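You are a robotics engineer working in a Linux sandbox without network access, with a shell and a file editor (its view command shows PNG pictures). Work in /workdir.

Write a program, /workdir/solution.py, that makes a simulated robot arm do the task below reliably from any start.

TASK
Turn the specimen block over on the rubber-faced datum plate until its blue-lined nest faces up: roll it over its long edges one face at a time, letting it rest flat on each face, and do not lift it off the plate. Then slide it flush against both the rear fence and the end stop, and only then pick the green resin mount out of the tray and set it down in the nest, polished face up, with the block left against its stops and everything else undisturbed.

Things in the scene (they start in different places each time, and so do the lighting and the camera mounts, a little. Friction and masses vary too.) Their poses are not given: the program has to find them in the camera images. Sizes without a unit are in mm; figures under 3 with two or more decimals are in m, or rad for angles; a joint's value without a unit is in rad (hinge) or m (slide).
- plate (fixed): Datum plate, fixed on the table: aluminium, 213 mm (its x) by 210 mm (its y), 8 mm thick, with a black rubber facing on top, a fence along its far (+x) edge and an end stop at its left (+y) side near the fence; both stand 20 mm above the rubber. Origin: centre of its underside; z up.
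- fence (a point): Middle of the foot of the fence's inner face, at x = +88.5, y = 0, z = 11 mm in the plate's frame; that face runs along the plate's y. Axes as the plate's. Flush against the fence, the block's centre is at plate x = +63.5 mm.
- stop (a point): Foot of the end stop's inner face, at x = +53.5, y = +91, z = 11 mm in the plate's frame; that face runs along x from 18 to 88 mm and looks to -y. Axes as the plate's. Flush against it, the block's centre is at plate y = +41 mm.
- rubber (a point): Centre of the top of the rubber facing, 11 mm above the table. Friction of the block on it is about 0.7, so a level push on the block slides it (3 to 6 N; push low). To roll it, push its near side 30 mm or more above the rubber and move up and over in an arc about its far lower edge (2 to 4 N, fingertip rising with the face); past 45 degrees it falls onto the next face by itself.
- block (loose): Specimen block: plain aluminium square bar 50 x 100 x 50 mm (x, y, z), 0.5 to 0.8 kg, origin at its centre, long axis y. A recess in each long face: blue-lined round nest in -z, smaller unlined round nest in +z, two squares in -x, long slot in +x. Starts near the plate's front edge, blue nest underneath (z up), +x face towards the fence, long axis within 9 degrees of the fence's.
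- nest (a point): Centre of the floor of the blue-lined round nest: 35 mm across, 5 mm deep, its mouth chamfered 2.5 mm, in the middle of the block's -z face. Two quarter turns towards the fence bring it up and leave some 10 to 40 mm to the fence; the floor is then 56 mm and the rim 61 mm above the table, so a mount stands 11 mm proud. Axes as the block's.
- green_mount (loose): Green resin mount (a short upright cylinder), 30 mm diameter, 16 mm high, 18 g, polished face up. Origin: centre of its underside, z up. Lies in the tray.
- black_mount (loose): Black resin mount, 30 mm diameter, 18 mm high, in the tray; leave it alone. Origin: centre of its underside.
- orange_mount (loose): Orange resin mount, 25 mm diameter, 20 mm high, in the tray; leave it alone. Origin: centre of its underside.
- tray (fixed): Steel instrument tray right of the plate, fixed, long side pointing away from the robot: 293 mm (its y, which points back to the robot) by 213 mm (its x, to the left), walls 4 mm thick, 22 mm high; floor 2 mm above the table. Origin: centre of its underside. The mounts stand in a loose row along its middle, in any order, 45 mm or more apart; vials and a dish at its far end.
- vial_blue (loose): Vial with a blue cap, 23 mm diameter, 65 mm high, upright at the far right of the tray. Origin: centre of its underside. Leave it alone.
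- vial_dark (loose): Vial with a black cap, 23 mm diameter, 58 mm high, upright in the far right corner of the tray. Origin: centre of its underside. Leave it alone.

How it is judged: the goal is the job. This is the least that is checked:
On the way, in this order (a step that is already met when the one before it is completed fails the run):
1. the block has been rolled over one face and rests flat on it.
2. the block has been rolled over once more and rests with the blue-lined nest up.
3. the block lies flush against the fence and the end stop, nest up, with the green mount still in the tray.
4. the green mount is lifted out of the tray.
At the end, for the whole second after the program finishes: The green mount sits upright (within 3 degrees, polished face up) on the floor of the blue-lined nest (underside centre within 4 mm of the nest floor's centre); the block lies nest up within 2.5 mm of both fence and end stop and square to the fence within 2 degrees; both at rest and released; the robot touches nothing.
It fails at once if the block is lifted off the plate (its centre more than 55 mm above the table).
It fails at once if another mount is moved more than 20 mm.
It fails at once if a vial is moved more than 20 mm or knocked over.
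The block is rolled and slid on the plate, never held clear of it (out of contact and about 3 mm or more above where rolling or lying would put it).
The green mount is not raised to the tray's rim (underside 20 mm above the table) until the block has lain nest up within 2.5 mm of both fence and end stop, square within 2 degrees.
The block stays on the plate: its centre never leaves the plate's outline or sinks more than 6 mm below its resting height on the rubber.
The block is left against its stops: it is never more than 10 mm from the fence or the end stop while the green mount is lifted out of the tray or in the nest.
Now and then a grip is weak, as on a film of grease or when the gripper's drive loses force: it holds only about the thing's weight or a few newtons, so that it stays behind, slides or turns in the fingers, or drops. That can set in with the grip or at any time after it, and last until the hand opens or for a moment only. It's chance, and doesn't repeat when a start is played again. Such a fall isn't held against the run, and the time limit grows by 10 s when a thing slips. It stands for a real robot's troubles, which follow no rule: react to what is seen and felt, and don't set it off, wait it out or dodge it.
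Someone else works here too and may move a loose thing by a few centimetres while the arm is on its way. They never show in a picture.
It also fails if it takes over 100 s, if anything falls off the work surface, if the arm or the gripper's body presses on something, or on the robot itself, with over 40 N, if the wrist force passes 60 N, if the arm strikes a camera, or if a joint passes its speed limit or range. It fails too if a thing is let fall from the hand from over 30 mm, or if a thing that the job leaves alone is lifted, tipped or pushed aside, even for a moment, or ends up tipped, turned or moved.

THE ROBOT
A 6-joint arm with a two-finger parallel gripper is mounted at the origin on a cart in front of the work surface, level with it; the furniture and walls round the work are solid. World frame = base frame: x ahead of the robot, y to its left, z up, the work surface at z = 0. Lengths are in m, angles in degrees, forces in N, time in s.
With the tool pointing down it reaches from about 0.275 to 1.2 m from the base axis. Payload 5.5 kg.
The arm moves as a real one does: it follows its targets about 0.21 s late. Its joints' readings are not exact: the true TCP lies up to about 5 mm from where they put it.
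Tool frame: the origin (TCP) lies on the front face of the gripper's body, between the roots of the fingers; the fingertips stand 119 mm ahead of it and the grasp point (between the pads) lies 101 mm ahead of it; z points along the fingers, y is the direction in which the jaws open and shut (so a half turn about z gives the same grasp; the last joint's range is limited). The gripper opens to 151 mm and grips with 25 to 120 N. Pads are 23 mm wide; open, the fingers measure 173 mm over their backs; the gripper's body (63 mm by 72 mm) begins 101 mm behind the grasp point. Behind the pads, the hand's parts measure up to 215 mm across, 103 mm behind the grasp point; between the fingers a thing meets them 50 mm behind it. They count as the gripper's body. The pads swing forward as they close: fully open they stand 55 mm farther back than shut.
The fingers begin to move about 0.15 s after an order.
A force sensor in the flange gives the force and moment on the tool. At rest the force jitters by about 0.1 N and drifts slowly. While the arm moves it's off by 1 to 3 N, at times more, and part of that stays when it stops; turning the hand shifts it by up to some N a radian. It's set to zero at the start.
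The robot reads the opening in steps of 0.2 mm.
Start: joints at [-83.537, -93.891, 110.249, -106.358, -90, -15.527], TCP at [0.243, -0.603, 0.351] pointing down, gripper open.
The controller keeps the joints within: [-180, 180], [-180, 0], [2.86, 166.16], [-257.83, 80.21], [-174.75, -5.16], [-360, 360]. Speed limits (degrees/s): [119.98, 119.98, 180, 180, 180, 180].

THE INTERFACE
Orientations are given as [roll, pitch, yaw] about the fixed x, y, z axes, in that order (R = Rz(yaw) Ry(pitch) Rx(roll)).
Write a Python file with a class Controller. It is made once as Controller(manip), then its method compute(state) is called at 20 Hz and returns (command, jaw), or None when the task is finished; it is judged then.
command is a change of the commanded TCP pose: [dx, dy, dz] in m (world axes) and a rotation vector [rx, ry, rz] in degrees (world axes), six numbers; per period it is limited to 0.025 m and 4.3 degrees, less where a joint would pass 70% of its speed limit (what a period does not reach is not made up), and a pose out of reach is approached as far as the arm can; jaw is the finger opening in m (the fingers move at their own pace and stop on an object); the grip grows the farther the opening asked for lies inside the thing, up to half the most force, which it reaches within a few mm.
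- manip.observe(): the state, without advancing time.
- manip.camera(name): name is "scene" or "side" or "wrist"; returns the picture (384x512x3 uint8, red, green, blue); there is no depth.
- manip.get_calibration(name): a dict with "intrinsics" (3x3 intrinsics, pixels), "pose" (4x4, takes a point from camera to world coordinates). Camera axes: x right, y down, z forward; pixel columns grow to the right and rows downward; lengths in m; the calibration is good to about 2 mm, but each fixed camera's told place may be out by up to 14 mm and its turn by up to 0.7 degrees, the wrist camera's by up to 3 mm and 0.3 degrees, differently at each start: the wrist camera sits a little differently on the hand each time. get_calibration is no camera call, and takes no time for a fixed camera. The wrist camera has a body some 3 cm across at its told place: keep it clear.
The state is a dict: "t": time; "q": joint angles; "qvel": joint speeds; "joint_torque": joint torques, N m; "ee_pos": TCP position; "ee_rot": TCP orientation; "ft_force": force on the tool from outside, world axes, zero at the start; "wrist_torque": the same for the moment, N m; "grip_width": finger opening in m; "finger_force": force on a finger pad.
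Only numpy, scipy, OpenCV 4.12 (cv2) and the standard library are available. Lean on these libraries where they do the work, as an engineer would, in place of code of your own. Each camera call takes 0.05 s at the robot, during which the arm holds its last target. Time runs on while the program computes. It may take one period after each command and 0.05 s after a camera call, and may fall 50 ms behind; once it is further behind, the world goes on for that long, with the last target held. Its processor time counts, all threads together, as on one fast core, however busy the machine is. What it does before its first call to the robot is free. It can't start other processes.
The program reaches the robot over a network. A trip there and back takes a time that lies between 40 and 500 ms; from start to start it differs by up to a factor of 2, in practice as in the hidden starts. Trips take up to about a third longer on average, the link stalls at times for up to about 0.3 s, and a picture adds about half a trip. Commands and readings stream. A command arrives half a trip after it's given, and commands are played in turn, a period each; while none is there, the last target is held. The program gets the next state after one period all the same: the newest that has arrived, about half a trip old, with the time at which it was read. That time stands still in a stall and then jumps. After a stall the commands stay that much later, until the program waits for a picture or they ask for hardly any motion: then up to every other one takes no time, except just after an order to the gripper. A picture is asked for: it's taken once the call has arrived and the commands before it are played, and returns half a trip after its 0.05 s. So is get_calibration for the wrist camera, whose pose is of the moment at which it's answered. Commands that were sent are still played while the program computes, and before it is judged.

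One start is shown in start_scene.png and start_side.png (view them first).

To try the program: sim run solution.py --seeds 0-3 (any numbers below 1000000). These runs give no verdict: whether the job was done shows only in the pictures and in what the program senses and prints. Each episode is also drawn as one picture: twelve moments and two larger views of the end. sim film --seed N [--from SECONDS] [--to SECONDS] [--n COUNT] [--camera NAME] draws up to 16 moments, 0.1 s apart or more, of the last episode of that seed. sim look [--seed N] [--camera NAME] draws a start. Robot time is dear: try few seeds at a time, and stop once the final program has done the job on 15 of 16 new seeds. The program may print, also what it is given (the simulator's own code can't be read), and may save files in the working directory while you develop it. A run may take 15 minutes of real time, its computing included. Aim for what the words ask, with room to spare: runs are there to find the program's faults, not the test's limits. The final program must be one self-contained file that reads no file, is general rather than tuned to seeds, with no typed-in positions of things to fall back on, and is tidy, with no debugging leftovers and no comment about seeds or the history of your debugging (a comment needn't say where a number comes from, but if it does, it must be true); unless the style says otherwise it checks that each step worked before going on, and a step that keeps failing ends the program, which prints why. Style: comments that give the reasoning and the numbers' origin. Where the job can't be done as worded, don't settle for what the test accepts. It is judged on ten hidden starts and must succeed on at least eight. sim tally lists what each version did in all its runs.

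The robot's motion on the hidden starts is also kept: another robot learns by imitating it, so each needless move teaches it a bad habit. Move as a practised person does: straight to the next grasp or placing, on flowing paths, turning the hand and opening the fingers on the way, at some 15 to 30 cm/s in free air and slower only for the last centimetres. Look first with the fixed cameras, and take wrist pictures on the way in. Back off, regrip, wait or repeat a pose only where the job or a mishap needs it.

View /workdir/start_scene.png

View /workdir/start_side.png

```bash
cd /workdir; ls -la; sim --help; sim run --help; sim look --help; sim film --help; nproc; python3 -V
```

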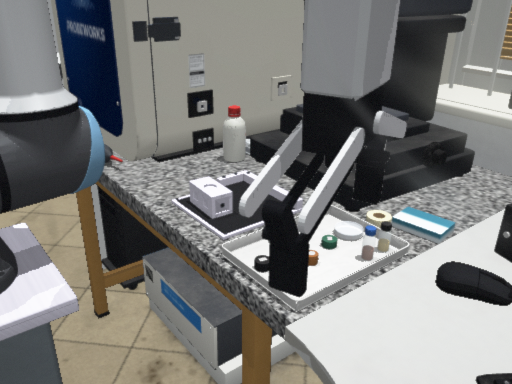

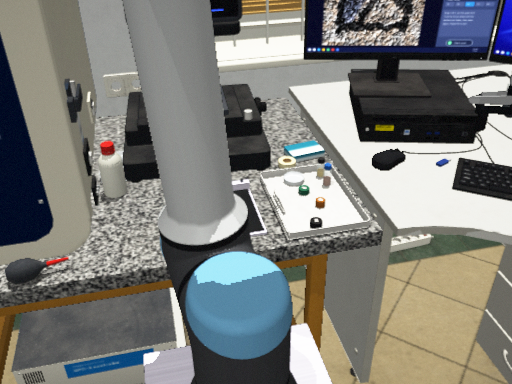

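```text
total 636
drwxr-xr-x  3 agent agent   4096 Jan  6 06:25 .
drwxr-xr-x 23 root  root    4096 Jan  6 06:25 ..
drwxr-xr-x  2 agent agent   4096 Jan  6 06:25 pics
-rw-r--r--  1 agent agent 295621 Jan  1  1970 start_scene.png
-rw-r--r--  1 agent agent 336700 Jan  1  1970 start_side.png
usage: sim [-h] {run,look,film,tally} ...

positional arguments:
  {run,look,film,tally}

options:
  -h, --help            show this help message and exit
usage: sim run [-h] [--seeds SEEDS] [--film] program

positional arguments:
  program

options:
  -h, --help     show this help message and exit
  --seeds SEEDS
  --film
usage: sim look [-h] [--seed SEED] [--camera CAMERA]

options:
  -h, --help       show this help message and exit
  --seed SEED
  --camera CAMERA
usage: sim film [-h] [--seed SEED] [--from START] [--to STOP] [--n N]
                [--camera CAMERA]

options:
  -h, --help       show this help message and exit
  --seed SEED
  --from START
  --to STOP
  --n N
  --camera CAMERA
4
Python 3.13.15
```

```bash
cd /workdir; mkdir -p dev; cat > dev/probe.py <<'E'
import numpy as np, cv2, pickle, time, os
class Controller:
    def __init__(s,m):
        s.m=m
        np.set_printoptions(precision=4,suppress=True)
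        print(m.observe())
        d={}
        for n in ['scene','side','wrist']:
            c=m.get_calibration(n); im=m.camera(n); print(n,c, m.observe()['t']); d[n]=(im,c)
        d['st']=m.observe()
        k=len(os.listdir('/workdir/dev'))
        pickle.dump(d,open(f'/workdir/dev/p{k}.pk','wb'))
    def compute(s,st):
        return None
E
sim run dev/probe.py --seeds 0-1; ls dev pics; for s in 2 3 4 5; do sim look --seed $s --camera scene; done
```

```text
seed 0: ran (1.84 s)
  peaks (forces smoothed over 0.04 s; joint_speed as a share of its limit): {'wrist_N': 0.04, 'joint_speed': 0.0}
  printed:
    {'t': 0.0, 'q': array([ -83.5373,  -93.8906,  110.2486, -106.3581,  -90.0001,  -15.5273]), 'qvel': array([ 0.0459, -0.0252, -0.0909, -0.039 , -0.0775, -0.0056]), 'joint_torque': array([  0.0292, -40.5656, -47.1807,  -4.5797,   0.0023,   0.0162]), 'ee_pos': array([ 0.2434, -0.6027,  0.3507]), 'ee_rot': array([179.9998,  -0.0001, -68.01  ]), 'ft_force': array([0., 0., 0.]), 'wrist_torque': array([-0.    , -0.0005,  0.0003]), 'finger_force': 0.0, 'grip_width': 0.150898}
    scene {'intrinsics': array([[473.1177,   0.    , 251.5339],
           [  0.    , 473.1177, 193.4976],
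           [  0.    ,   0.    ,   1.    ]]), 'pose': array([[ 0.7742, -0.3017,  0.5564,  0.0026],
           [-0.632 , -0.3196,  0.7061, -0.8285],
           [-0.0352, -0.8983, -0.4381,  0.4823],
           [ 0.    ,  0.    ,  0.    ,  1.    ]])} 0.125
    side {'intrinsics': array([[516.6825,   0.    , 254.1998],
           [  0.    , 516.6825, 189.2815],
           [  0.    ,   0.    ,   1.    ]]), 'pose': array([[-0.2376, -0.5296,  0.8143, -0.5381],
           [-0.9712,  0.1455, -0.1888,  0.1098],
           [-0.0184, -0.8357, -0.549 ,  0.7689],
           [ 0.    ,  0.    ,  0.    ,  1.    ]])} 0.275
    wrist {'intrinsics': array([[331.1689,   0.    , 259.2512],
           [  0.    , 331.1689, 188.1773],
           [  0.    ,   0.    ,   1.    ]]), 'pose': array([[-0.9273, -0.3503, -0.1318,  0.3005],
           [-0.3743,  0.8677,  0.3271, -0.6839],
           [-0.0002,  0.3527, -0.9357,  0.4565],
           [ 0.    ,  0.    ,  0.    ,  1.    ]])} 0.5083
seed 1: ran (1.87 s)
  peaks (forces smoothed over 0.04 s; joint_speed as a share of its limit): {'wrist_N': 0.04, 'joint_speed': 0.0}
  printed:
    {'t': 0.0, 'q': array([ -83.5372,  -93.8905,  110.2485, -106.3582,  -90.0001,  -15.5271]), 'qvel': array([-0.0149,  0.0177, -0.0779, -0.006 ,  0.0918,  0.0712]), 'joint_torque': array([  0.038 , -40.6188, -47.1606,  -4.5737,   0.0472,   0.0378]), 'ee_pos': array([ 0.2434, -0.6027,  0.3507]), 'ee_rot': array([179.9998,  -0.0002, -68.0101]), 'ft_force': array([0., 0., 0.]), 'wrist_torque': array([0.0062, 0.0041, 0.0023]), 'finger_force': 0.0, 'grip_width': 0.150898}
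    scene {'intrinsics': array([[473.1177,   0.    , 251.5339],
           [  0.    , 473.1177, 193.4976],
           [  0.    ,   0.    ,   1.    ]]), 'pose': array([[ 0.7777, -0.2773,  0.5641,  0.0222],
           [-0.6286, -0.3372,  0.7008, -0.8078],
           [-0.0042, -0.8997, -0.4365,  0.4773],
           [ 0.    ,  0.    ,  0.    ,  1.    ]])} 0.1333
    side {'intrinsics': array([[516.6825,   0.    , 254.1998],
           [  0.    , 516.6825, 189.2815],
           [  0.    ,   0.    ,   1.    ]]), 'pose': array([[-0.251 , -0.5494,  0.797 , -0.5203],
           [-0.968 ,  0.1464, -0.2039,  0.114 ],
           [-0.0047, -0.8226, -0.5686,  0.7931],
           [ 0.    ,  0.    ,  0.    ,  1.    ]])} 0.3
    wrist {'intrinsics': array([[331.1689,   0.    , 259.2512],
           [  0.    , 331.1689, 188.1773],
           [  0.    ,   0.    ,   1.    ]]), 'pose': array([[-0.9273, -0.3503, -0.1318,  0.3005],
           [-0.3743,  0.8677,  0.3271, -0.6839],
           [-0.0002,  0.3527, -0.9357,  0.4565],
           [ 0.    ,  0.    ,  0.    ,  1.    ]])} 0.5417
2 run
dev:
p1.pk
p2.pk
probe.py

pics:
picture: /workdir/pics/look_1.png
picture: /workdir/pics/look_2.png
picture: /workdir/pics/look_3.png
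picture: /workdir/pics/look_4.png
```

```bash
cd /workdir; python3 -c "
import cv2,numpy as np,pickle
ims=[cv2.imread(f'pics/look_{i}.png') for i in range(1,5)]
print(ims[0].shape)
cv2.imwrite('dev/a.png',cv2.resize(np.vstack([np.hstack(ims[:2]),np.hstack(ims[2:])]),None,fx=1.5,fy=1.5,interpolation=cv2.INTER_CUBIC))
r=[]
for k in (1,2):
  d=pickle.load(open(f'dev/p{k}.pk','rb'))
  r.append(np.hstack([d[n][0][...,::-1] for n in ['scene','side','wrist']]))
cv2.imwrite('dev/b.png',np.vstack(r))
"; ls pics
```

View /workdir/dev/a.png

View /workdir/dev/b.png

```text
(384, 512, 3)
look_1.png
look_2.png
look_3.png
look_4.png
```

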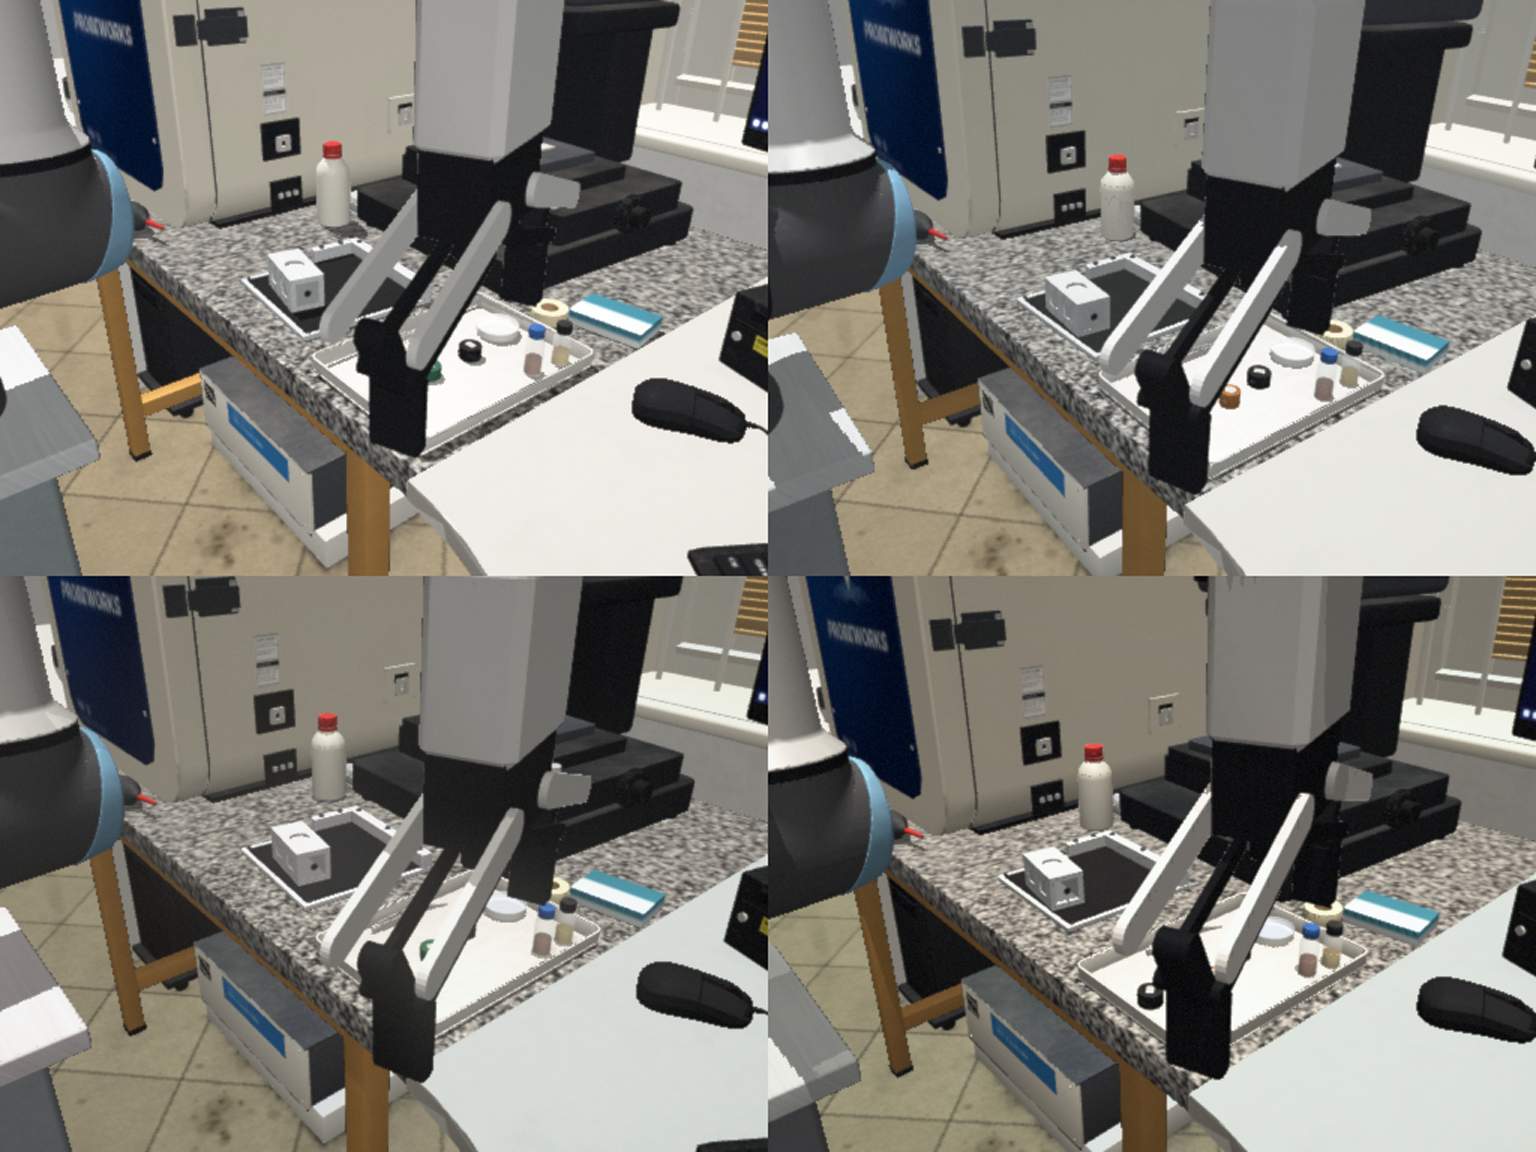

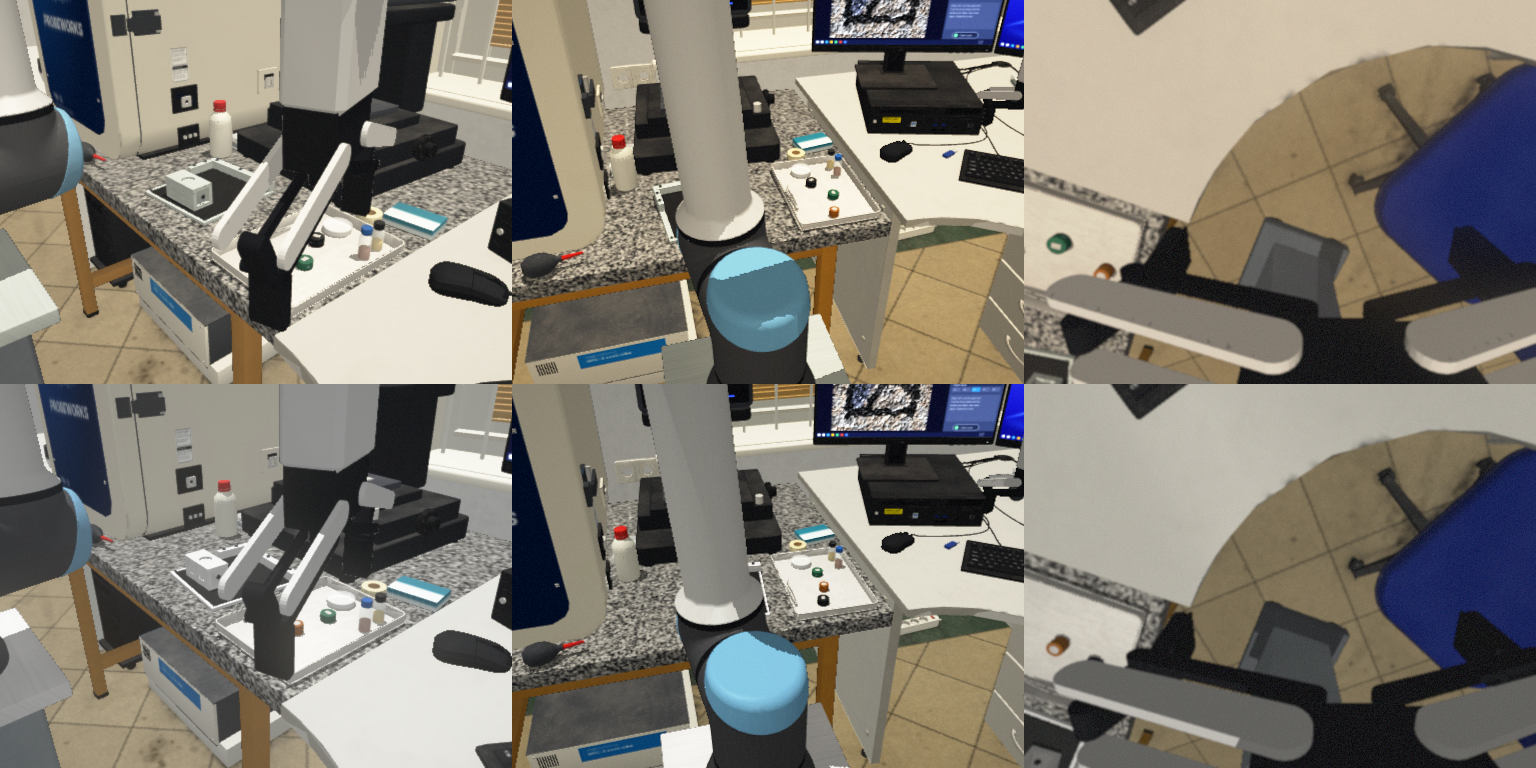

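```bash
cd /workdir; cat > dev/u.py <<'E'
import cv2,numpy as np,pickle
def ortho(im,c,z,x0=0.25,x1=0.95,y0=-0.55,y1=0.35,res=0.001):
    K,T=c['intrinsics'],c['pose']
    xs=np.arange(x1,x0,-res); ys=np.arange(y1,y0,-res)
    X,Y=np.meshgrid(xs,ys,indexing='ij')
    P=np.stack([X,Y,np.full_like(X,z)],-1)
    p=(P-T[:3,3])@T[:3,:3]@K.T
    m=(p[...,:2]/p[...,2:]).astype('f4')
    o=cv2.remap(im,m[...,0],m[...,1],cv2.INTER_CUBIC)[...,::-1].copy()
    for x in np.arange(np.ceil(x0*10)/10,x1,.1):
        r=int((x1-x)/res); cv2.line(o,(0,r),(15,r),(0,0,255)); cv2.putText(o,'%.1f'%x,(15,r),0,.4,(0,0,255))
    for y in np.arange(np.ceil(y0*10)/10,y1,.1):
        r=int((y1-y)/res); cv2.line(o,(r,0),(r,15),(0,0,255)); cv2.putText(o,'%.1f'%y,(r,25),0,.4,(0,0,255))
    return o
E
cd dev; python3 -c "
from u import *
r=[]
for k in (1,2):
  d=pickle.load(open(f'p{k}.pk','rb'))
  r.append(np.hstack([ortho(*d[n],0.011) for n in ['scene','side']]))
cv2.imwrite('b.png',np.vstack(r))
"
```

View /workdir/dev/b.png

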